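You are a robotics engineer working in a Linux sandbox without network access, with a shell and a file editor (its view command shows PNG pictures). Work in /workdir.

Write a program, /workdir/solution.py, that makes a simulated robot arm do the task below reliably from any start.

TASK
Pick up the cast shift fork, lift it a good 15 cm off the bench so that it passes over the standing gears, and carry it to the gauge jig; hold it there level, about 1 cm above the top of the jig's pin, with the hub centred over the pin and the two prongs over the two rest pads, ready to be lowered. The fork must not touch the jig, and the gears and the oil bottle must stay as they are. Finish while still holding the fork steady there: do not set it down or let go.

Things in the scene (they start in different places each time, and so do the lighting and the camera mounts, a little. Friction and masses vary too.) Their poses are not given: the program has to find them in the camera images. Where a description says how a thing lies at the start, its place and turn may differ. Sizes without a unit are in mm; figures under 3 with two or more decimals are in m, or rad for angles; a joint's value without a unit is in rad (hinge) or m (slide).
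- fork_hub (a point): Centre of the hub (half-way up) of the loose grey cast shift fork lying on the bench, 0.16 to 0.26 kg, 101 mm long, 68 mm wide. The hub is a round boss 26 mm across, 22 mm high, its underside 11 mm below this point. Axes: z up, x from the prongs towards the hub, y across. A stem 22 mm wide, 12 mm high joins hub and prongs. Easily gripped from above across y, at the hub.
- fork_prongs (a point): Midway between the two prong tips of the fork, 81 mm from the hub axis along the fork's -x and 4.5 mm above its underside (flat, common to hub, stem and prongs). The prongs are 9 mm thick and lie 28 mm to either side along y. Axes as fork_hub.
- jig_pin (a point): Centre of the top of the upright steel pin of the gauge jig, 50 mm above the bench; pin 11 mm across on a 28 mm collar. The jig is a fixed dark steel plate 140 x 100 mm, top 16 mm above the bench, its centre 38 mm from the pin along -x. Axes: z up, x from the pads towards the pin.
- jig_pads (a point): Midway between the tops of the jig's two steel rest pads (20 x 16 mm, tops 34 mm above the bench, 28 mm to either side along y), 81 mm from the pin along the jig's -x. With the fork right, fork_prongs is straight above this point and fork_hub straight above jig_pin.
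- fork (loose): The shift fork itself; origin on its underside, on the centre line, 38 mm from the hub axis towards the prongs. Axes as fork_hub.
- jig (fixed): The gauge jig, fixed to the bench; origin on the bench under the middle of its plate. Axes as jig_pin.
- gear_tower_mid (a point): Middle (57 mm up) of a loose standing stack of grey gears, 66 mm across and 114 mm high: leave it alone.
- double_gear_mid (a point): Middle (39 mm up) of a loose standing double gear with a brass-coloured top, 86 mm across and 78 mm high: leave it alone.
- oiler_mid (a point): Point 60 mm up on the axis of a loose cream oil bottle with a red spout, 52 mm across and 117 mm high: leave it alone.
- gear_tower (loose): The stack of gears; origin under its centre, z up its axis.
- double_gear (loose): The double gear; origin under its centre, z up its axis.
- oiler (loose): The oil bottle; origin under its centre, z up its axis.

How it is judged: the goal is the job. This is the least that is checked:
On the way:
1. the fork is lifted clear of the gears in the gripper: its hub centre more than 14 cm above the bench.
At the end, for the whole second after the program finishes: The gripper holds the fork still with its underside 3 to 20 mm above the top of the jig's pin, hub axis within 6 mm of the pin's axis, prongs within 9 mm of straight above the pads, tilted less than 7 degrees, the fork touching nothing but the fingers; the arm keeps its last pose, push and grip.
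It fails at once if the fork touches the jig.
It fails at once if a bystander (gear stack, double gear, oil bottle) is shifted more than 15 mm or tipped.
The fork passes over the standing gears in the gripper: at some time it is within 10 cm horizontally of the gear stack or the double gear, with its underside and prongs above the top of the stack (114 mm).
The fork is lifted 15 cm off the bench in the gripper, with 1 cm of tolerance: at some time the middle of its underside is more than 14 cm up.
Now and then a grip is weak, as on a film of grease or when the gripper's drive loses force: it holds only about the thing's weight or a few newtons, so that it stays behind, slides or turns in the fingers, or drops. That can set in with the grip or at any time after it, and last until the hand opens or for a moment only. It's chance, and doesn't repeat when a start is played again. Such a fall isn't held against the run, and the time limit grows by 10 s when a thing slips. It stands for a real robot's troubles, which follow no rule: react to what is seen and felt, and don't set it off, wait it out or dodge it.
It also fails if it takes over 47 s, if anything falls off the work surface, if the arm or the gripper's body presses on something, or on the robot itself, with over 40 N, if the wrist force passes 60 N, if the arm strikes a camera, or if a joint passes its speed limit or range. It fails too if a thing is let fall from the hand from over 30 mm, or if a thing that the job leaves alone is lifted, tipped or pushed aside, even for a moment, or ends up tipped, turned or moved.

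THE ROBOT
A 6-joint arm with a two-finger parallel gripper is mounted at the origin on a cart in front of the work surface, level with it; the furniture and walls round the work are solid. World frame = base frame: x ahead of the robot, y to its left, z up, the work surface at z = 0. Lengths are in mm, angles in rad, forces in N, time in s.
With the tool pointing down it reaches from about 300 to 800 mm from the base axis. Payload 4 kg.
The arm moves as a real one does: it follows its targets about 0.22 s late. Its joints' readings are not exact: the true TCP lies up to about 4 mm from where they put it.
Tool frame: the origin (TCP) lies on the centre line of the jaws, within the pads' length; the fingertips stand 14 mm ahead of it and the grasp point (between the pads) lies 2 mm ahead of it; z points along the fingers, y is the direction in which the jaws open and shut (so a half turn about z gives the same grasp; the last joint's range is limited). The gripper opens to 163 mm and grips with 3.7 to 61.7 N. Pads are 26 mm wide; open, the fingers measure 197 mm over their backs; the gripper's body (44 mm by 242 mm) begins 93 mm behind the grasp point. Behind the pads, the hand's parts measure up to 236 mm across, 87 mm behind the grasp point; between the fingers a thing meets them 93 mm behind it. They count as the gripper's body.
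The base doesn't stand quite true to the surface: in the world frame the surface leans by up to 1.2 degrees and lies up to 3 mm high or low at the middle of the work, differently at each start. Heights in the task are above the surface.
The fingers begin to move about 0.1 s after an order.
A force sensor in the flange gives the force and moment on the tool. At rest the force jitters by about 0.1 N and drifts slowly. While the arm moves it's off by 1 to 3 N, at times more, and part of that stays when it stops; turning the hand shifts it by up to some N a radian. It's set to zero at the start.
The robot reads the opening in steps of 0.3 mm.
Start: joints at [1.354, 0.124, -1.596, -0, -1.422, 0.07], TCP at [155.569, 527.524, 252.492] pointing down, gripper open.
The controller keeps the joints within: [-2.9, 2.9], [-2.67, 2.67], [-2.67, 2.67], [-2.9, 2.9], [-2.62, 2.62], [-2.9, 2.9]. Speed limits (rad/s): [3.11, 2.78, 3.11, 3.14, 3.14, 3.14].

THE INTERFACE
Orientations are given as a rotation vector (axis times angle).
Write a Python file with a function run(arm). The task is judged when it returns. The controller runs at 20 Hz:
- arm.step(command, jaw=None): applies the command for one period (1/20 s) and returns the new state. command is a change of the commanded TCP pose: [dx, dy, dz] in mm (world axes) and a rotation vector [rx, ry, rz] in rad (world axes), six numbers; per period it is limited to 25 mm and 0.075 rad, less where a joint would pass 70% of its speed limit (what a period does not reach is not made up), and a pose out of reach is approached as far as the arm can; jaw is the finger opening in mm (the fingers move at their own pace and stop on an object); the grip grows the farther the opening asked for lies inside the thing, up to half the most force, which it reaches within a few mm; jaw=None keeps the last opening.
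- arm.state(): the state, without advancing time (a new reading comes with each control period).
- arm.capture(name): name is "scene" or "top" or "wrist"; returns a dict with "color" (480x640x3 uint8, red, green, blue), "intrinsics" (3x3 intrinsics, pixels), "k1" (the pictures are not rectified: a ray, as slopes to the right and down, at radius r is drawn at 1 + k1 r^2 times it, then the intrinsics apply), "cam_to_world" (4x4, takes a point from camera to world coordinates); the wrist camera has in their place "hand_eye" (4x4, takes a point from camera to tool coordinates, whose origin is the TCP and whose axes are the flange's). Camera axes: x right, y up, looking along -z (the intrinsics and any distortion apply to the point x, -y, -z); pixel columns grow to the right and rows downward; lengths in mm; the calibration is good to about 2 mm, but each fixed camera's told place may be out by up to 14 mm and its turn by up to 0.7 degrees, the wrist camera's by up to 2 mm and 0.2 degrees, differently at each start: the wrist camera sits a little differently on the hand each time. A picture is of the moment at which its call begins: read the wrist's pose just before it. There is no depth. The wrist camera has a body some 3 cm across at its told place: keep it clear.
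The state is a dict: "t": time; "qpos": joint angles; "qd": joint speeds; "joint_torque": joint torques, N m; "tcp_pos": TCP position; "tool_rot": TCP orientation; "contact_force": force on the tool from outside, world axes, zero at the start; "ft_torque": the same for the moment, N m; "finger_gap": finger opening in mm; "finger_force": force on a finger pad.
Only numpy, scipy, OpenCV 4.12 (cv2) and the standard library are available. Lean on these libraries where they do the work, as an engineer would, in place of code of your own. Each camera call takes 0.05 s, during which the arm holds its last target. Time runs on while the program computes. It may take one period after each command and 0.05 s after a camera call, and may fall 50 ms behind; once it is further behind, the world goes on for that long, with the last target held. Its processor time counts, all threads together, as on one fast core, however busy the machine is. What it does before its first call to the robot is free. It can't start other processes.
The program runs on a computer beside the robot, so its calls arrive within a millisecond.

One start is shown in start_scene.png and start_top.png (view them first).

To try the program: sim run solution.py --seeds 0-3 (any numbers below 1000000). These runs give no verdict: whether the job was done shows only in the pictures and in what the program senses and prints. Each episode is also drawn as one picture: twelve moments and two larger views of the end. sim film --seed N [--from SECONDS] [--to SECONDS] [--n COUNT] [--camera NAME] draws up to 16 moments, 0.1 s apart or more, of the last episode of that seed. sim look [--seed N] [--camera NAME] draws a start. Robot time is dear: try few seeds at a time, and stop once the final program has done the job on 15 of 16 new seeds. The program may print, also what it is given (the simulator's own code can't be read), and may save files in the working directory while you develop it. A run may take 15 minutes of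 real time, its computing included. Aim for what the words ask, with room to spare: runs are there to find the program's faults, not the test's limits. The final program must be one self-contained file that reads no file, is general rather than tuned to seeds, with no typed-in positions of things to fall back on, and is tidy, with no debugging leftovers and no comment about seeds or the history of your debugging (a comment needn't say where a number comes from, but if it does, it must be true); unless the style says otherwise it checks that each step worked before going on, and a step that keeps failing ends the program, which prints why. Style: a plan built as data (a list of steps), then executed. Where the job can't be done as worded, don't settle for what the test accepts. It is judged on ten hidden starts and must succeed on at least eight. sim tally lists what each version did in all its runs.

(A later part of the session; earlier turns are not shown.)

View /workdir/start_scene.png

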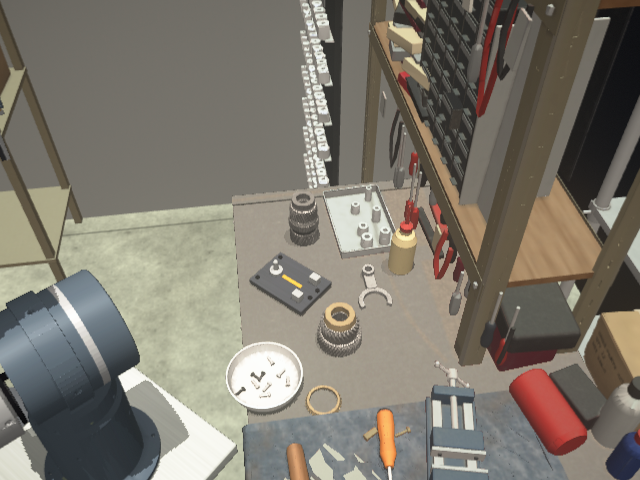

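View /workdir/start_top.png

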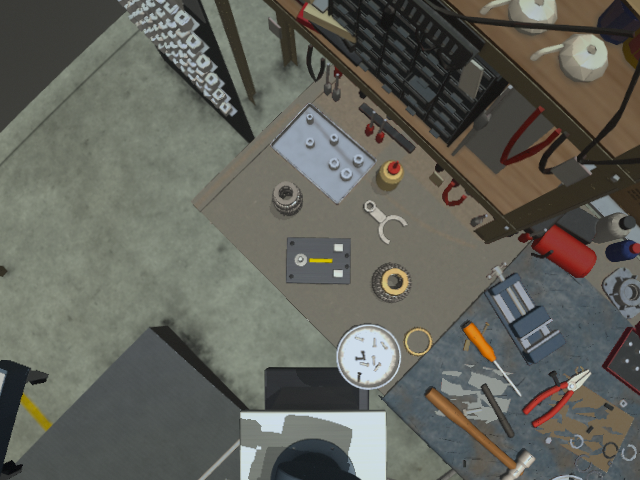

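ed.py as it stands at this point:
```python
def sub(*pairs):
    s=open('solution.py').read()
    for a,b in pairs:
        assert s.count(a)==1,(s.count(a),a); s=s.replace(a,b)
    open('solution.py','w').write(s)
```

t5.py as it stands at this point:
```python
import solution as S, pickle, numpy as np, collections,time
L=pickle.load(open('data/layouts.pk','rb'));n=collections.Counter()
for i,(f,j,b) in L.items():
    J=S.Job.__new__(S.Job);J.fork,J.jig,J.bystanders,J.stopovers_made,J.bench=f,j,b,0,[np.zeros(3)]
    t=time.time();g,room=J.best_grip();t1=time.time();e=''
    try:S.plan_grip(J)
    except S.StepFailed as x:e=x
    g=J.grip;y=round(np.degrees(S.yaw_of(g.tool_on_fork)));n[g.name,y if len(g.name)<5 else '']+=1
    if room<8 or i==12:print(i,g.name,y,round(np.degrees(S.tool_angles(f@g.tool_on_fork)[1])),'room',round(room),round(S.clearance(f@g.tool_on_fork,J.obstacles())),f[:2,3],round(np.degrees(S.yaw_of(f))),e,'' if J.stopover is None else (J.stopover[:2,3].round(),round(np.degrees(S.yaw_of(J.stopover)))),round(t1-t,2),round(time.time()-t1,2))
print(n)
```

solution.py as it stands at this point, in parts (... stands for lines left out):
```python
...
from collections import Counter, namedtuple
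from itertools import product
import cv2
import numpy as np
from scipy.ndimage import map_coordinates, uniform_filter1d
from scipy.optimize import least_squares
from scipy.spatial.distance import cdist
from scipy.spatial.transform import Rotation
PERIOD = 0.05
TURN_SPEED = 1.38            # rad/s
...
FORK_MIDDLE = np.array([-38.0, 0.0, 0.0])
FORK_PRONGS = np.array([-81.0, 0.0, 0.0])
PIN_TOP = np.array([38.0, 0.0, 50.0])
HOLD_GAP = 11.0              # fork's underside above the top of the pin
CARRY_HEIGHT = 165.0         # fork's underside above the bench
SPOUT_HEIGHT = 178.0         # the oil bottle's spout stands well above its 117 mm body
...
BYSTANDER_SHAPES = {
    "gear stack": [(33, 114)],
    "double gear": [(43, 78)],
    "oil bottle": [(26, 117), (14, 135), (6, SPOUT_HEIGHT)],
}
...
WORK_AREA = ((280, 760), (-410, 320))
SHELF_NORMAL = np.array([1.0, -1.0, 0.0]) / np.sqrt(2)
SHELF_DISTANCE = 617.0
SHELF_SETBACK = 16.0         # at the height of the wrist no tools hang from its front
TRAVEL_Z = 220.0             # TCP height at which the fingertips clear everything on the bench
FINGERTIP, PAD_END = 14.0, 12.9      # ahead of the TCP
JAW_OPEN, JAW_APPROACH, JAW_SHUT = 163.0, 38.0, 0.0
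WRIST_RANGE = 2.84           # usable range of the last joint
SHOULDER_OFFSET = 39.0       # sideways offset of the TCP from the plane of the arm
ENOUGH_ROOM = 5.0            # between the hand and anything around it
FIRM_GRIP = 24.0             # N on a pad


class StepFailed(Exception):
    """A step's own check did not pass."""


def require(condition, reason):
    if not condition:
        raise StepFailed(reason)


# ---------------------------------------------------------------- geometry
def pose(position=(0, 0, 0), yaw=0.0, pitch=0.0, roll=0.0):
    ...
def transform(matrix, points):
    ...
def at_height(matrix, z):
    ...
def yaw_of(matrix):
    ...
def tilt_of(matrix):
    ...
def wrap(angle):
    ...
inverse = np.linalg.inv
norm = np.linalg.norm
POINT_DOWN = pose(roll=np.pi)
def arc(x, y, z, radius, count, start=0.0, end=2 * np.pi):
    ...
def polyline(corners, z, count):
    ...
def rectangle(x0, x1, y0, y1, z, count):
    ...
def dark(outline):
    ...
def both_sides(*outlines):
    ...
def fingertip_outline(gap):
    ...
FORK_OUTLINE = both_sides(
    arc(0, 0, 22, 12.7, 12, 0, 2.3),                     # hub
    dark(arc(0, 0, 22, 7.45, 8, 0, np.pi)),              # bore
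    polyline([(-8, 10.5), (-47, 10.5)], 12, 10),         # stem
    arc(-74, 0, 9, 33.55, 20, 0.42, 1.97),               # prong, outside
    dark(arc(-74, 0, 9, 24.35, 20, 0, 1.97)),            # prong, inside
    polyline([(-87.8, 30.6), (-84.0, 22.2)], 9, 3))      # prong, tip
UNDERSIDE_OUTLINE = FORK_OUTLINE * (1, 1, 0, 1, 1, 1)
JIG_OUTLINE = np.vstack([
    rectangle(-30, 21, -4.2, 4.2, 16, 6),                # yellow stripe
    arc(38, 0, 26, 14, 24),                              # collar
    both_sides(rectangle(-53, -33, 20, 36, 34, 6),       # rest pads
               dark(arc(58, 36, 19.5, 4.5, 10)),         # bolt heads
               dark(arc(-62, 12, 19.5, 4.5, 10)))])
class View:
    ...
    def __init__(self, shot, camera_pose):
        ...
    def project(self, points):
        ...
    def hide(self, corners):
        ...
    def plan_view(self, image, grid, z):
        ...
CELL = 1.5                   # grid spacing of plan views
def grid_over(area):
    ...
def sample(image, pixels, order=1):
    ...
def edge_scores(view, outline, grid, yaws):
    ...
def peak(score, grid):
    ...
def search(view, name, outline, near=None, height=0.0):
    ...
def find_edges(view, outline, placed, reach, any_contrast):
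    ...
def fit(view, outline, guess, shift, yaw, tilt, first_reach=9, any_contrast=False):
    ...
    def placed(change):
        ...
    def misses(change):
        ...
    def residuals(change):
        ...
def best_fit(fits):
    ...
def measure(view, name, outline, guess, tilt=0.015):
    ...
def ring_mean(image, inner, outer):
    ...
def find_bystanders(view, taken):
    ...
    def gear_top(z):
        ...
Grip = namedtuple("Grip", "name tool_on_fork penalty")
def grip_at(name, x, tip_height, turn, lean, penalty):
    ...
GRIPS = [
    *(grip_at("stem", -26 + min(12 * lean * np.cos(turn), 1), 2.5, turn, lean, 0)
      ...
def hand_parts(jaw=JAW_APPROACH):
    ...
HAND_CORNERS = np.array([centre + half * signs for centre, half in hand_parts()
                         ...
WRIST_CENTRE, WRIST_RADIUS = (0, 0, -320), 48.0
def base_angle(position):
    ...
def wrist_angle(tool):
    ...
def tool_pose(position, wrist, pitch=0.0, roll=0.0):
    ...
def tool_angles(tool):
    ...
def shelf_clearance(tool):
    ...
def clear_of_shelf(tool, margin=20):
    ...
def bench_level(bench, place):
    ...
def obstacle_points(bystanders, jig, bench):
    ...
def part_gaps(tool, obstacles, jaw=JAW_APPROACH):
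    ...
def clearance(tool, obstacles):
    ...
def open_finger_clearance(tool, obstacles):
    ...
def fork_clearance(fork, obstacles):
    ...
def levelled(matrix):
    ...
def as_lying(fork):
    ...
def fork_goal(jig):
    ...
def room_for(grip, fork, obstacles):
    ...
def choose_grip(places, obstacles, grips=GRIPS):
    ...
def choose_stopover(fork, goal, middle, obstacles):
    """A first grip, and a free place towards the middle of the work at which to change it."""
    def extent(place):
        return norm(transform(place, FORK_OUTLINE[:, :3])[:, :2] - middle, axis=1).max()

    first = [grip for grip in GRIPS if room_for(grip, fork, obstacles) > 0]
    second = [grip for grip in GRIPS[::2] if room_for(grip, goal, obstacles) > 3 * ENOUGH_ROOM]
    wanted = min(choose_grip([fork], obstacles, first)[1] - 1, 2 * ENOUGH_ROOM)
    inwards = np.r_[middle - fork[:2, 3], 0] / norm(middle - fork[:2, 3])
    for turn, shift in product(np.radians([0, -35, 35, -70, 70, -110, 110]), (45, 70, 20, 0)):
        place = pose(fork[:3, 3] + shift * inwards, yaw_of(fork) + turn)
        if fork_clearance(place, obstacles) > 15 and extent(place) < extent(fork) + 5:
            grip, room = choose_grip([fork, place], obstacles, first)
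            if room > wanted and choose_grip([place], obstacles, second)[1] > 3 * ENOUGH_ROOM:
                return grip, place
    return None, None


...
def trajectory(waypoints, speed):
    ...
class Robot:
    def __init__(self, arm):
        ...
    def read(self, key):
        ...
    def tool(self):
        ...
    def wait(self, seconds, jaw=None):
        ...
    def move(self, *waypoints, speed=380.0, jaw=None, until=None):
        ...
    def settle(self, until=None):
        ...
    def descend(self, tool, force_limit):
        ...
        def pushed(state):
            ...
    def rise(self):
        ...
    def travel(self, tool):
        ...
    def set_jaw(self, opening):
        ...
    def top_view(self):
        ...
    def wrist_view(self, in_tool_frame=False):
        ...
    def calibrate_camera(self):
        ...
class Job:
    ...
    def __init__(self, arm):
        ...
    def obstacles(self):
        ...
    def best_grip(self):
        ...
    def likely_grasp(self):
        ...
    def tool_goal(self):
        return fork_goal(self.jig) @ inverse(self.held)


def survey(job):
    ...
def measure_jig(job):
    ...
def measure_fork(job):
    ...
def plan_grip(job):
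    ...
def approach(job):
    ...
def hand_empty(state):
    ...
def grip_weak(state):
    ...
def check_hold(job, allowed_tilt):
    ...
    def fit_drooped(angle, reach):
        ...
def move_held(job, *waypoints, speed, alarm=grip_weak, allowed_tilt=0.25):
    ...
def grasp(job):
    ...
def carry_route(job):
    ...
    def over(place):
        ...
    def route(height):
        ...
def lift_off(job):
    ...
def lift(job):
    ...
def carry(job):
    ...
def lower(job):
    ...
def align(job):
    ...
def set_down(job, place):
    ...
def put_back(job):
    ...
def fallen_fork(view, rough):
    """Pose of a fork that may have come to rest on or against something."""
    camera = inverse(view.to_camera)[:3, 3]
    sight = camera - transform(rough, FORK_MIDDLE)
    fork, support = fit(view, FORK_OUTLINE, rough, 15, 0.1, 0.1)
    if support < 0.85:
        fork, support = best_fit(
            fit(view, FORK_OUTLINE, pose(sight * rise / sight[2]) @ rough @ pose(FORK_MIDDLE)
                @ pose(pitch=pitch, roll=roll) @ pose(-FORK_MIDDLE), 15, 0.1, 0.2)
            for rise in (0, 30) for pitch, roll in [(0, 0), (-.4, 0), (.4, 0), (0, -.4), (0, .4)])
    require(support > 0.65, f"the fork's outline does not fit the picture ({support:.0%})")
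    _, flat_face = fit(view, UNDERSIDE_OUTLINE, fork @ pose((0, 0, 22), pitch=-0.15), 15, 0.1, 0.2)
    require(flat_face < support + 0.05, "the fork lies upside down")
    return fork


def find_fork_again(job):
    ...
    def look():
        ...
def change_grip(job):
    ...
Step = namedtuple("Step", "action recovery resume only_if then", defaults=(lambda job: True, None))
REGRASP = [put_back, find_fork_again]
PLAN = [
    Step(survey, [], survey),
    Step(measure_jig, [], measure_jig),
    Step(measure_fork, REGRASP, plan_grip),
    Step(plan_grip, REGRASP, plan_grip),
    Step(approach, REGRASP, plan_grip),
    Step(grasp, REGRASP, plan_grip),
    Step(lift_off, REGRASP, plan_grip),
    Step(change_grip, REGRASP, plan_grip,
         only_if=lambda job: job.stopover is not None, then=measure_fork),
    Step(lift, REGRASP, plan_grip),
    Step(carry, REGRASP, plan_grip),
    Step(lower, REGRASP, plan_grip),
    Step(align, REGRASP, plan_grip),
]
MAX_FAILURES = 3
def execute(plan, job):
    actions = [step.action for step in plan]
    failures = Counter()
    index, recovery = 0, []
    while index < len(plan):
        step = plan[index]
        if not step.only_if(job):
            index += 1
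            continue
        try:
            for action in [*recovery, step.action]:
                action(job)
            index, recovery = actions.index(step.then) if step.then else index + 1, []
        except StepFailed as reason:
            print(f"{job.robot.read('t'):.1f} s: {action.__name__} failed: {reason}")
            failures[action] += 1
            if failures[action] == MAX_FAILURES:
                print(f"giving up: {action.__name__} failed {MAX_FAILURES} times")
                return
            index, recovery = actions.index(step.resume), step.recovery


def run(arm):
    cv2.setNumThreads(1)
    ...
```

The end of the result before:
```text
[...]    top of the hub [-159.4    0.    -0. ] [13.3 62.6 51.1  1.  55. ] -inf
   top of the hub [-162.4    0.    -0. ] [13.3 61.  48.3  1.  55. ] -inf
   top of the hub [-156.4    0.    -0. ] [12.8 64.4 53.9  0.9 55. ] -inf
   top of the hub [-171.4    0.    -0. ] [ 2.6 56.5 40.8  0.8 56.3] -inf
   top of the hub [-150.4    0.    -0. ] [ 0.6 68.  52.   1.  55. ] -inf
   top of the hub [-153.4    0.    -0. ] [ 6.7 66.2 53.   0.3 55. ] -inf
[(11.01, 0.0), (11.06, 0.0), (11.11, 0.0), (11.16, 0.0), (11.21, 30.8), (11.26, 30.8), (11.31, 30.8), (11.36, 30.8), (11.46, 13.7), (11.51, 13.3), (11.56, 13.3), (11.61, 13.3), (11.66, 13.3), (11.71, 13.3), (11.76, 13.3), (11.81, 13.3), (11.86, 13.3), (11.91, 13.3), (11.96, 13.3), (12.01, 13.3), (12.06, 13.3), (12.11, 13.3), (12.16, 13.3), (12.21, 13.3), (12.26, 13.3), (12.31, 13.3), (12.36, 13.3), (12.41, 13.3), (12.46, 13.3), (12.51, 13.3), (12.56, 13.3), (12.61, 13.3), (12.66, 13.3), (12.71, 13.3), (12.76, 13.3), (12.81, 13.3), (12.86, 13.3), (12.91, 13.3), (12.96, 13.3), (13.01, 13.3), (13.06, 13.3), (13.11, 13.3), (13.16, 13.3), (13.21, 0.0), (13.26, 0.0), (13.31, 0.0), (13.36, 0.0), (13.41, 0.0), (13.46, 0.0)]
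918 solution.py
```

```bash
cd /workdir; python3 - <<'E'
from ed import sub
s=open('solution.py').read()
def between(a,b): return s[s.index(a):s.index(b)]
sub(
("goal, obstacles) > 3 * ENOUGH_ROOM","goal, obstacles) > 2 * ENOUGH_ROOM"),("second)[1] > 3 * ENOUGH_ROOM","second)[1] > 2 * ENOUGH_ROOM"),
("(45, 70, 20, 0)","(45, 70, 20, 100, 0)"),
("def require(",'''class Hopeless(Exception):
    """Trying again cannot help."""


def require('''),
(between("    _, flat_face = fit","    return fork\n\n\ndef find_fork_again"),'''
    on_its_back = levelled(fork) @ pose((0, 0, 22), pitch=-0.16)
    seen, rival = fit(view, UNDERSIDE_OUTLINE, on_its_back, 15, 0.1, 0.2)
    rests_so = tilt_of(inverse(on_its_back) @ seen) < 0.07 < tilt_of(fork)
    if rival > support + (-0.03 if rests_so else 0.08):
        raise Hopeless("the fork has landed upside down")
'''),
("""            index, recovery = actions.index(step.resume), step.recovery
""","""            index, recovery = actions.index(step.resume), step.recovery
        except Hopeless as reason:
            print(f"giving up: {reason}")
            return
"""))
E
python3 t5.py; sed -n '1,60p;325,930p' solution.py
```

```text
12 stem 0 -30 room 2 2 [ 557.5 -267.5] -25  (array([ 538., -227.]), -25) 0.06 0.12
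37 top of the hub 96 0 room -8 4 [ 529.  -246.5] 35  (array([ 519., -177.]), 105) 0.07 0.22
75 top of the hub -165 0 room 7 7 [524.5 -57.5] -120   0.07 0.07
85 top of the hub 72 0 room -22 -22 [ 511.  -297.5] 40 the hand has no room for any grip  0.07 0.18
93 top of the hub 78 0 room -27 -27 [ 626.5 -191. ] 35 the hand has no room for any grip  0.06 0.15
103 top of the hub 117 0 room -15 -15 [ 518.5 -267.5] 20 the hand has no room for any grip  0.06 0.13
Counter({('stem', 180): 61, ('top of the hub', ''): 40, ('stem', 0): 19})
"""Pick up the shift fork, carry it over the gears and hold it above the gauge jig.

The top camera finds everything roughly. The wrist camera then measures the jig, the fork on
the bench and the fork in the hand by fitting their outlines to the edges in the picture.
Poses are 4x4 matrices; lengths are in mm, angles in rad. The plan is at the end of the file.
"""
from collections import Counter, namedtuple
from itertools import product

import cv2
import numpy as np
from scipy.ndimage import map_coordinates, uniform_filter1d
from scipy.optimize import least_squares
from scipy.spatial.distance import cdist
from scipy.spatial.transform import Rotation

PERIOD = 0.05
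TURN_SPEED = 1.38            # rad/s

# The fork's frame lies on its underside under the hub axis, the jig's under its plate's middle.
FORK_MIDDLE = np.array([-38.0, 0.0, 0.0])
FORK_PRONGS = np.array([-81.0, 0.0, 0.0])
PIN_TOP = np.array([38.0, 0.0, 50.0])
HOLD_GAP = 11.0              # fork's underside above the top of the pin
CARRY_HEIGHT = 165.0         # fork's underside above the bench
SPOUT_HEIGHT = 178.0         # the oil bottle's spout stands well above its 117 mm body

# Bystanders as upright cylinders (radius, height).
BYSTANDER_SHAPES = {
    "gear stack": [(33, 114)],
    "double gear": [(43, 78)],
    "oil bottle": [(26, 117), (14, 135), (6, SPOUT_HEIGHT)],
}

# Limits of the cell: the area searched, and the upright plane behind which the shelf stands.
WORK_AREA = ((280, 760), (-410, 320))
SHELF_NORMAL = np.array([1.0, -1.0, 0.0]) / np.sqrt(2)
SHELF_DISTANCE = 617.0
SHELF_SETBACK = 16.0         # at the height of the wrist no tools hang from its front

TRAVEL_Z = 220.0             # TCP height at which the fingertips clear everything on the bench
FINGERTIP, PAD_END = 14.0, 12.9      # ahead of the TCP
JAW_OPEN, JAW_APPROACH, JAW_SHUT = 163.0, 38.0, 0.0
WRIST_RANGE = 2.84           # usable range of the last joint
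SHOULDER_OFFSET = 39.0       # sideways offset of the TCP from the plane of the arm
ENOUGH_ROOM = 5.0            # between the hand and anything around it
FIRM_GRIP = 24.0             # N on a pad


class StepFailed(Exception):
    """A step's own check did not pass."""


class Hopeless(Exception):
    """Trying again cannot help."""


def require(condition, reason):
    if not condition:
        raise StepFailed(reason)
        require(match > 0.3, f"the {name} is not to be seen (match {match:.2f})")
    return places


# ---------------------------------------------------------------- choice of grip

Grip = namedtuple("Grip", "name tool_on_fork penalty")


def grip_at(name, x, tip_height, turn, lean, penalty):
    """A grip with the fingertips' middle at x and their lowest corner at `tip_height`.

    With no turn the wrist camera is over the prongs. The hand leans about the jaws' axis.
    """
    tips = pose((x, 0, tip_height + 13 * abs(np.sin(lean))), np.pi + turn, lean)
    return Grip(name, tips @ pose((0, 0, FINGERTIP)) @ POINT_DOWN,
                penalty + abs(turn) + 8 * abs(lean))


# The stem is best: it has flat sides next to the centre of mass. Next comes the whole hub.
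# Where the hand has room for neither, the top of the hub takes the jaws at any turn.
GRIPS = [
    *(grip_at("stem", -26 + min(12 * lean * np.cos(turn), 1), 2.5, turn, lean, 0)
      for turn in (0, np.pi) for lean in np.radians(np.arange(-30, 31, 5))),
    *(grip_at("hub", 0, 3, turn, lean, 7 + 16 * abs(lean))
      for turn in (0, np.pi) for lean in np.radians(np.arange(-40, 41, 5))),
    *(grip_at("top of the hub", 0, 13, turn, 0, 14)
      for turn in np.radians(np.arange(-177, 181, 3))),
]


def hand_parts(jaw=JAW_APPROACH):
    """Boxes in the tool frame, as (centre, half size)."""
    return np.array([((0, 0, -36), (13, jaw / 2 + 17, 50)),      # fingers
                     ((0, 0, -88), (22, jaw / 2 + 37, 3)),       # their slides
                     ((0, 0, -131), (22, 121, 40)),              # body
                     ((80, 16, -160), (18, 18, 18))])            # camera


HAND_CORNERS = np.array([centre + half * signs for centre, half in hand_parts()
                         for signs in product((-1, 1), repeat=3)])
WRIST_CENTRE, WRIST_RADIUS = (0, 0, -320), 48.0


def base_angle(position):
    """Angle of the first joint with the tool pointing down at this position."""
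    return np.arctan2(position[1], position[0]) + np.arcsin(SHOULDER_OFFSET / norm(position[:2]))


def wrist_angle(tool):
    """Angle of the last joint; exact when the tool points straight down."""
    return wrap(base_angle(tool[:3, 3]) - yaw_of(tool))


def tool_pose(position, wrist, pitch=0.0, roll=0.0):
    return pose(position, base_angle(position) - wrist, pitch, roll) @ POINT_DOWN


def tool_angles(tool):
    """The (wrist, pitch, roll) from which tool_pose builds this pose."""
    _, pitch, roll = Rotation.from_matrix((tool @ POINT_DOWN)[:3, :3]).as_euler("ZYX")
    return np.array([wrist_angle(tool), pitch, roll])


def shelf_clearance(tool):
    wrist = transform(tool, WRIST_CENTRE) @ SHELF_NORMAL + WRIST_RADIUS - SHELF_SETBACK
    return SHELF_DISTANCE - max(wrist, (transform(tool, HAND_CORNERS) @ SHELF_NORMAL).max())


def clear_of_shelf(tool, margin=20):
    return pose(SHELF_NORMAL * min(0, shelf_clearance(tool) - margin)) @ tool


def bench_level(bench, place):
    """Height of the bench at a place, from the points at which it was measured."""
    bench = np.array(bench)
    return np.average(bench[:, 2], weights=1 / (norm(bench[:, :2] - place, axis=1) + 1))


def obstacle_points(bystanders, jig, bench):
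    """Points on the bystanders and on the jig."""
    upright = [arc(*place, bench_level(bench, place) + z, radius, 20)[:, :3]
               for name, place in bystanders.items()
               for radius, height in BYSTANDER_SHAPES[name] for z in np.arange(height, 0, -14)]
    plate = list(product(range(-70, 71, 10), range(-50, 51, 10), [16]))
    return np.vstack([*upright, transform(jig, plate), transform(jig, JIG_OUTLINE[:, :3])])


def part_gaps(tool, obstacles, jaw=JAW_APPROACH):
    """Distance from each part of the hand to the nearest obstacle point; negative inside."""
    local = transform(inverse(tool), obstacles).T.copy()
    for centre, half in hand_parts(jaw)[..., None]:
        beyond = np.abs(local - centre) - half
        yield (norm(np.maximum(beyond, 0), axis=0) + np.minimum(beyond.max(0), 0)).min()


def clearance(tool, obstacles):
    return min(shelf_clearance(tool), *part_gaps(tool, obstacles))


def open_finger_clearance(tool, obstacles):
    return next(part_gaps(tool, obstacles, JAW_OPEN))


def fork_clearance(fork, obstacles):
    """Distance from the fork to the nearest obstacle, seen from above."""
    return cdist(transform(fork, FORK_OUTLINE[:, :3])[:, :2], obstacles[:, :2]).min()


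def levelled(matrix):
    return pose(matrix[:3, 3], yaw_of(matrix))


def as_lying(fork):
    """The fork's pose, taken as level unless it clearly leans on something."""
    level = levelled(fork @ pose(FORK_MIDDLE)) @ pose(-FORK_MIDDLE)
    return level if tilt_of(fork) < 0.06 else fork


def fork_goal(jig):
    return jig @ pose(PIN_TOP + (0, 0, HOLD_GAP))


def room_for(grip, fork, obstacles):
    """Clearance of the hand with this grip; hopeless if the last joint cannot turn that far."""
    tool = as_lying(fork) @ grip.tool_on_fork
    reachable = abs(wrist_angle(tool)) + tilt_of(tool @ POINT_DOWN) < WRIST_RANGE
    return clearance(tool, obstacles) if reachable else -np.inf


def choose_grip(places, obstacles, grips=GRIPS):
    """The best grip for holding the fork at all of these poses, and the room it leaves."""
    options = []
    for grip in grips:
        room = min(room_for(grip, place, obstacles) for place in places)
        turn = np.ptp([wrist_angle(place @ grip.tool_on_fork) for place in places])
        options.append((min(room, 16) + 2 * min(room, 10) - grip.penalty - 0.7 * turn, grip, room))
    return max(options, key=lambda option: option[0], default=(0, None, -np.inf))[1:]


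def choose_stopover(fork, goal, middle, obstacles):
    """A first grip, and a free place towards the middle of the work at which to change it."""
    def extent(place):
        return norm(transform(place, FORK_OUTLINE[:, :3])[:, :2] - middle, axis=1).max()

    first = [grip for grip in GRIPS if room_for(grip, fork, obstacles) > 0]
    second = [grip for grip in GRIPS[::2] if room_for(grip, goal, obstacles) > 2 * ENOUGH_ROOM]
    wanted = min(choose_grip([fork], obstacles, first)[1] - 1, 2 * ENOUGH_ROOM)
    inwards = np.r_[middle - fork[:2, 3], 0] / norm(middle - fork[:2, 3])
    for turn, shift in product(np.radians([0, -35, 35, -70, 70, -110, 110]), (45, 70, 20, 100, 0)):
        place = pose(fork[:3, 3] + shift * inwards, yaw_of(fork) + turn)
        if fork_clearance(place, obstacles) > 15 and extent(place) < extent(fork) + 5:
            grip, room = choose_grip([fork, place], obstacles, first)
            if room > wanted and choose_grip([place], obstacles, second)[1] > 2 * ENOUGH_ROOM:
                return grip, place
    return None, None


# ---------------------------------------------------------------- the robot

def trajectory(waypoints, speed):
    """One tool pose per period along the waypoints, with soft starts, stops and corners.

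    The hand turns within the last joint's range and gives way to the shelf as it turns.
    """
    knots = np.array([[*tool[:3, 3], *tool_angles(tool)] for tool in waypoints])
    legs = np.diff(knots, axis=0)
    turns = np.c_[legs[:, 3:], np.diff([base_angle(knot) - knot[3] for knot in knots])]
    durations = np.maximum(norm(legs[:, :3], axis=1) / speed, np.abs(turns).max(1) / TURN_SPEED)
    times = np.r_[0, np.cumsum(durations + 1e-3)]
    ramp = 4
    ticks = PERIOD * np.arange(1 - ramp, np.ceil(times[-1] / PERIOD) + ramp + 1)
    path = np.column_stack([np.interp(ticks, times, column) for column in knots.T])
    path = uniform_filter1d(path, 2 * ramp + 1, axis=0, mode="nearest")
    first, last = (min(shelf_clearance(waypoints[end]), 15) for end in (0, -1))
    for knot, margin in zip(path, np.linspace(first, last, len(path))):
        yield clear_of_shelf(tool_pose(knot[:3], *knot[3:]), margin)


class Robot:
    def __init__(self, arm):
        self.arm = arm
        self.target = self.tool()
        self.camera_correction = np.eye(4)

    def read(self, key):
        return self.arm.state()[key]

    def tool(self):
        state = self.arm.state()
        return pose(state["tcp_pos"], *Rotation.from_rotvec(state["tool_rot"]).as_euler("ZYX"))

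    def wait(self, seconds, jaw=None):
        for _ in range(round(seconds / PERIOD)):
            self.arm.step(np.zeros(6), jaw)

    def move(self, *waypoints, speed=380.0, jaw=None, until=None):
        """Follow the waypoints; returns False if `until(state)` cut the move short."""
        for tool in trajectory([self.target, *waypoints], speed):
            turn = Rotation.from_matrix(tool[:3, :3] @ self.target[:3, :3].T).as_rotvec()
            state = self.arm.step(np.r_[tool[:3, 3] - self.target[:3, 3], turn], jaw)
            self.target = tool
            if until and until(state):
                return False
        return True

    def settle(self, until=None):
        """Let the arm come to rest; the next move then makes up for any following error."""
        for tick in range(26):
            state = self.arm.step(np.zeros(6))
            if until and until(state):
                return
            if tick >= 5 and np.abs(state["qd"]).max() < 0.008:
                break
        self.target = self.tool()

    def descend(self, tool, force_limit):
        """Go down to a pose, slowly at the end, and stop just clear of anything met on the way.

        Returns how far above the pose something was met, or 0.
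        """
        rest = self.read("contact_force")[2]

        def pushed(state):
            return state["contact_force"][2] - rest > force_limit

        above = at_height(tool, min(tool[2, 3] + 20, self.target[2, 3]))
        self.move(above, speed=200, until=pushed)
        if not pushed(self.arm.state()) and self.move(tool, speed=30, until=pushed):
            self.settle(until=pushed)
        if not pushed(self.arm.state()):
            return 0.0
        met = self.tool()[2, 3]
        self.arm.step([0, 0, min(met + 4 - self.target[2, 3], 25), 0, 0, 0])
        self.settle()
        self.move(at_height(tool, met + 1.2))
        self.settle()
        return max(met - tool[2, 3], 0.0)

    def rise(self):
        if self.target[2, 3] < TRAVEL_Z - 5:
            self.move(clear_of_shelf(at_height(self.target, TRAVEL_Z)))

    def travel(self, tool):
        """Take the empty hand up and across to above a pose, opening it on the way."""
        self.rise()
        self.move(clear_of_shelf(at_height(tool, TRAVEL_Z)), jaw=JAW_OPEN)
        self.settle()

    def set_jaw(self, opening):
        """Order an opening and wait until the fingers stop."""
        self.wait(0.2, opening)
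        for _ in range(15):
            before = self.read("finger_gap")
            self.wait(0.1)
            if abs(self.read("finger_gap") - before) < 0.5:
                break

    def top_view(self):
        shot = self.arm.capture("top")
        return View(shot, shot["cam_to_world"])

    def wrist_view(self, in_tool_frame=False):
        tool = np.eye(4) if in_tool_frame else self.tool()
        face = self.read("finger_gap") / 2
        shot = self.arm.capture("wrist")
        view = View(shot, tool @ self.camera_correction @ shot["hand_eye"])
        for side in (-1, 1):
            view.hide(transform(tool, [(x, side * y, z) for x in (-14, 14)
                                       for y in (face, face + 17) for z in (FINGERTIP, -85)]))
        view.hide(transform(tool, [(x, y, -89) for x in (0, 23) for y in (-60, 80)]))
        return view

    def calibrate_camera(self):
        """Correct the wrist camera's told place by where it sees the fingertips."""
        outline = fingertip_outline(self.read("finger_gap"))
        shot = self.arm.capture("wrist")
        seen, support = fit(View(shot, shot["hand_eye"]), outline, np.eye(4), 3, 1e-3, 1e-3)
        if support > 0.7 and norm(seen[:3, 3]) < 6:
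            self.camera_correction = inverse(seen)


# ---------------------------------------------------------------- steps

class Job:
    """What the steps know and hand on to each other."""

    def __init__(self, arm):
        self.robot = Robot(arm)
        self.home = self.robot.tool()
        self.fork = self.jig = None      # poses on the bench
        self.bystanders = {}
        self.bench = [np.zeros(3)]       # points on its surface
        self.grip = None
        self.stopover = None             # where to change grips, if one grip will not do
        self.stopovers_made = 0
        self.grasp_pose = None           # of the tool, when it closed on the fork
        self.gripped = self.held = None  # fork in the tool frame: as gripped, and as last seen

    def obstacles(self):
        return obstacle_points(self.bystanders, self.jig, self.bench)

    def best_grip(self):
        return choose_grip([self.fork, fork_goal(self.jig)], self.obstacles())

    def likely_grasp(self):
        grip, room = self.best_grip()
        if room < ENOUGH_ROOM:
            grip, _ = choose_grip([self.fork], self.obstacles())
        return levelled(self.fork) @ grip.tool_on_fork

    def tool_goal(self):
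        return fork_goal(self.jig) @ inverse(self.held)


def survey(job):
    view = job.robot.top_view()
    job.jig = search(view, "jig", JIG_OUTLINE)
    job.fork = search(view, "fork", FORK_OUTLINE)
    job.bystanders = find_bystanders(view, [job.jig[:2, 3], transform(job.fork, FORK_MIDDLE)[:2]])


def measure_jig(job):
    """Measure the jig on the way to the fork; this also shows the top camera's error."""
    robot, rough = job.robot, job.jig
    wrist = np.clip(wrist_angle(job.likely_grasp()), -1.8, 1.2)
    robot.travel(tool_pose(rough[:3, 3], wrist))
    robot.calibrate_camera()
    view = robot.wrist_view()
    job.jig = measure(view, "jig", JIG_OUTLINE, search(view, "jig", JIG_OUTLINE, rough))
    job.bench = [job.jig[:3, 3]]
    error = job.jig[:3, 3] - rough[:3, 3]
    job.fork = pose(error) @ job.fork
    job.bystanders = {name: place + error[:2] for name, place in job.bystanders.items()}


def measure_fork(job):
    job.robot.travel(job.likely_grasp())
    view = job.robot.wrist_view()
    job.fork = measure(view, "fork", FORK_OUTLINE, search(view, "fork", FORK_OUTLINE, job.fork))
    job.bench.append(transform(job.fork, FORK_MIDDLE))


def plan_grip(job):
    job.grip, room = job.best_grip()
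    job.stopover = None
    lies_free = fork_clearance(job.fork, job.obstacles()) > 3
    if room < ENOUGH_ROOM and job.stopovers_made < 2 and lies_free:
        middle = (job.jig[:2, 3] + 2 * job.bystanders["double gear"]) / 3
        grip, place = choose_stopover(job.fork, fork_goal(job.jig), middle, job.obstacles())
        if grip:
            job.grip, job.stopover = grip, place
            return
    require(room > 0, "the hand has no room for any grip")


def approach(job):
    """Go as low over the fork as the open fingers may, and measure it again."""
    robot, obstacles = job.robot, job.obstacles()
    goal = as_lying(job.fork) @ job.grip.tool_on_fork
    z = next((z for z in np.arange(goal[2, 3] + 80, TRAVEL_Z, 20)
              if open_finger_clearance(at_height(goal, z), obstacles) > 15), TRAVEL_Z)
    above = clear_of_shelf(at_height(goal, TRAVEL_Z))
    if not np.allclose(above, robot.target, atol=(0.05, 0.05, 0.05, 8)):
        robot.travel(goal)
    robot.move(at_height(goal, z))
    robot.settle()
    job.fork = measure(robot.wrist_view(), "fork", FORK_OUTLINE, as_lying(job.fork), tilt=0.03)


def hand_empty(state):
    return state["finger_gap"] < 7


def grip_weak(state):
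    return hand_empty(state) or state["finger_force"] < FIRM_GRIP


def check_hold(job, allowed_tilt):
    """Measure the fork in the fingers, and see that it has not slipped far."""
    view = job.robot.wrist_view(in_tool_frame=True)
    pinch = transform(job.grip.tool_on_fork, (0, 0, 8))

    def fit_drooped(angle, reach):
        guess = pose((0, 0, 8), pitch=angle) @ pose((0, 0, -8)) @ job.held
        return fit(view, FORK_OUTLINE, guess, 1.5, 0.05, 0.03, reach, any_contrast=True)

    fits = [fit_drooped(0, 3), fit_drooped(0, 9)]
    if best_fit(fits)[1] < 0.65:
        fits += [fit_drooped(angle, 9) for angle in (-0.3, -0.15, 0.15, 0.3)]
    held, support = best_fit(fits)
    require(support > 0.5, f"the fork is not seen where it was in the fingers ({support:.0%})")
    job.held = held
    slip = inverse(job.gripped) @ held
    require(tilt_of(slip) < allowed_tilt and norm(transform(slip, pinch) - pinch) < 4.5,
            "the fork has slipped in the fingers")


def move_held(job, *waypoints, speed, alarm=grip_weak, allowed_tilt=0.25):
    require(job.robot.move(*waypoints, speed=speed, until=alarm), "the grip gave way")
    job.robot.settle()
    require(not alarm(job.robot.arm.state()), "the grip gave way")
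    check_hold(job, allowed_tilt)


def grasp(job):
    robot = job.robot
    robot.set_jaw(JAW_APPROACH)
    require(robot.descend(as_lying(job.fork) @ job.grip.tool_on_fork, force_limit=5) < 4,
            "the hand met something on the way down")
    robot.set_jaw(JAW_SHUT)
    require(not grip_weak(robot.arm.state()), "the grip is weak or empty")
    job.grasp_pose = robot.tool()
    job.gripped = job.held = inverse(job.grasp_pose) @ job.fork
    check_hold(job, allowed_tilt=0.1)
    job.gripped = job.held


def carry_route(job):
    """Tool poses at carrying height: over the fork's place, over a gear, over the jig."""
    start, end = job.grasp_pose, job.tool_goal()
    a, b = start[:2, 3], end[:2, 3]
    middle = transform(job.held, FORK_MIDDLE)

    def over(place):
        share = norm(place - a) / (norm(place - a) + norm(place - b))
        tool = tool_pose((*place, 0), *(1 - share) * tool_angles(start) + share * tool_angles(end))
        return tool @ pose(-middle)

    def route(height):
        z = start[2, 3] + height + max(0, job.jig[2, 3] - job.fork[2, 3])
        return [clear_of_shelf(at_height(tool, z)) for tool in (start, via, end)]

    via = min((over(job.bystanders[name]) for name in ("gear stack", "double gear")),
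              key=lambda tool: (max(0, 15 - shelf_clearance(tool)),
                                norm(tool[:2, 3] - a) + norm(tool[:2, 3] - b)))
    track = np.array([transform(tool, middle)[:2] for tool in trajectory(route(0), 300)])
    passes_spout = norm(track - job.bystanders["oil bottle"], axis=1).min() < 100
    return route(SPOUT_HEIGHT + 20 if passes_spout else CARRY_HEIGHT)


def lift_off(job):
    move_held(job, pose((0, 0, 15)) @ job.grasp_pose, speed=80, allowed_tilt=0.1)


def lift(job):
    move_held(job, carry_route(job)[0], speed=280, allowed_tilt=0.14)


def carry(job):
    move_held(job, *carry_route(job)[1:], speed=300)


def lower(job):
    """Stop short of the final pose and correct the jig's pose by what shows around the fork."""
    require(clearance(job.tool_goal(), job.obstacles()) > -ENOUGH_ROOM
            and abs(wrist_angle(job.tool_goal())) < WRIST_RANGE + 0.05,
            "the hand has no room at the jig with the fork turned as it is")
    move_held(job, pose((0, 0, 25)) @ job.tool_goal(), speed=220)
    fork = job.robot.tool() @ job.held
    view = job.robot.wrist_view()
    for x, y, z in FORK_OUTLINE[::2, :3] - 4 * FORK_OUTLINE[::2, 3:]:
        view.hide(transform(fork, list(product((x - 5, x + 5), (y - 6, y + 6), (0, z)))))
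    jig, support = fit(view, JIG_OUTLINE, job.jig, 1, 0.01, 0.003, first_reach=6)
    if support > 0.7:
        job.jig = jig


def align(job):
    for _ in range(4):
        move_held(job, job.tool_goal(), speed=70, alarm=hand_empty)
        error = inverse(fork_goal(job.jig)) @ job.robot.tool() @ job.held
        hub, prongs = error[:3, 3], transform(error, FORK_PRONGS) - FORK_PRONGS
        if norm(hub) < 2 and norm(prongs) < 3:
            print(f"holding the fork by the {job.grip.name}, {HOLD_GAP + hub[2]:.1f} mm above the "
                  f"pin: hub off by {norm(hub[:2]):.1f} mm, prongs by {norm(prongs[:2]):.1f} mm, "
                  f"tilt {np.degrees(tilt_of(error)):.1f} degrees")
            return
    raise StepFailed("the fork does not come to rest over the pin and the pads")


def set_down(job, place):
    """Bring the hand to `place` if the fork is still in it; then let go and rise."""
    robot = job.robot
    if job.held is not None:
        if not np.allclose(at_height(robot.target, 0), at_height(place, 0), atol=(.2, .2, .2, 25)):
            high = [clear_of_shelf(at_height(tool, place[2, 3] + TRAVEL_Z))
                    for tool in (robot.target, place)]
            for tool in high:
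                robot.move(tool, speed=300, until=hand_empty)
        robot.settle()
        if not hand_empty(robot.arm.state()):
            robot.descend(pose((0, 0, 3)) @ place, force_limit=10)
    job.held = None
    robot.set_jaw(JAW_APPROACH)
    robot.rise()


def put_back(job):
    set_down(job, job.grasp_pose)


def fallen_fork(view, rough):
    """Pose of a fork that may have come to rest on or against something."""
    camera = inverse(view.to_camera)[:3, 3]
    sight = camera - transform(rough, FORK_MIDDLE)
    fork, support = fit(view, FORK_OUTLINE, rough, 15, 0.1, 0.1)
    if support < 0.85:
        fork, support = best_fit(
            fit(view, FORK_OUTLINE, pose(sight * rise / sight[2]) @ rough @ pose(FORK_MIDDLE)
                @ pose(pitch=pitch, roll=roll) @ pose(-FORK_MIDDLE), 15, 0.1, 0.2)
            for rise in (0, 30) for pitch, roll in [(0, 0), (-.4, 0), (.4, 0), (0, -.4), (0, .4)])
    require(support > 0.65, f"the fork's outline does not fit the picture ({support:.0%})")

    on_its_back = levelled(fork) @ pose((0, 0, 22), pitch=-0.16)
    seen, rival = fit(view, UNDERSIDE_OUTLINE, on_its_back, 15, 0.1, 0.2)
    rests_so = tilt_of(inverse(on_its_back) @ seen) < 0.07 < tilt_of(fork)
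    if rival > support + (-0.03 if rests_so else 0.08):
        raise Hopeless("the fork has landed upside down")
    return fork


def find_fork_again(job):
    """Look under the hand first; failing that, clear the top camera's view and use it."""
    robot = job.robot

    def look():
        view = robot.wrist_view()
        job.fork = fallen_fork(view, search(view, "fork", FORK_OUTLINE, height=job.jig[2, 3] + 8))

    robot.set_jaw(JAW_OPEN)
    try:
        look()
    except StepFailed:
        robot.travel(job.home)
        rough = search(robot.top_view(), "fork", FORK_OUTLINE)
        robot.travel(tool_pose(transform(rough, FORK_MIDDLE) - (50, 0, 0), 0))
        look()


def change_grip(job):
    job.stopovers_made += 1
    robot, obstacles = job.robot, job.obstacles()
    place = job.stopover @ job.grip.tool_on_fork
    low_route = [robot.target, at_height(place, robot.target[2, 3])]
    needed = min(clearance(robot.target, obstacles) - 1, 2 * ENOUGH_ROOM)
    if all(clearance(tool, obstacles) > needed and fork_clearance(tool @ job.held, obstacles) > 10
           for tool in trajectory(low_route, 120)):
        robot.move(low_route[1], speed=120)
    set_down(job, place)
    job.fork = job.stopover


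# ---------------------------------------------------------------- the plan

# A step that fails has its `recovery` actions run, and the plan goes on from `resume`.
# A step is skipped unless `only_if` holds; `then` names the step to follow, if not the next.
Step = namedtuple("Step", "action recovery resume only_if then", defaults=(lambda job: True, None))
REGRASP = [put_back, find_fork_again]
PLAN = [
    Step(survey, [], survey),
    Step(measure_jig, [], measure_jig),
    Step(measure_fork, REGRASP, plan_grip),
    Step(plan_grip, REGRASP, plan_grip),
    Step(approach, REGRASP, plan_grip),
    Step(grasp, REGRASP, plan_grip),
    Step(lift_off, REGRASP, plan_grip),
    Step(change_grip, REGRASP, plan_grip,
         only_if=lambda job: job.stopover is not None, then=measure_fork),
    Step(lift, REGRASP, plan_grip),
    Step(carry, REGRASP, plan_grip),
    Step(lower, REGRASP, plan_grip),
    Step(align, REGRASP, plan_grip),
]
MAX_FAILURES = 3


def execute(plan, job):
    actions = [step.action for step in plan]
    failures = Counter()
    index, recovery = 0, []
    while index < len(plan):
        step = plan[index]
        if not step.only_if(job):
            index += 1
            continue
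        try:
            for action in [*recovery, step.action]:
                action(job)
            index, recovery = actions.index(step.then) if step.then else index + 1, []
        except StepFailed as reason:
            print(f"{job.robot.read('t'):.1f} s: {action.__name__} failed: {reason}")
            failures[action] += 1
            if failures[action] == MAX_FAILURES:
                print(f"giving up: {action.__name__} failed {MAX_FAILURES} times")
                return
            index, recovery = actions.index(step.resume), step.recovery
        except Hopeless as reason:
            print(f"giving up: {reason}")
            return


def run(arm):
    cv2.setNumThreads(1)
    execute(PLAN, Job(arm))
```

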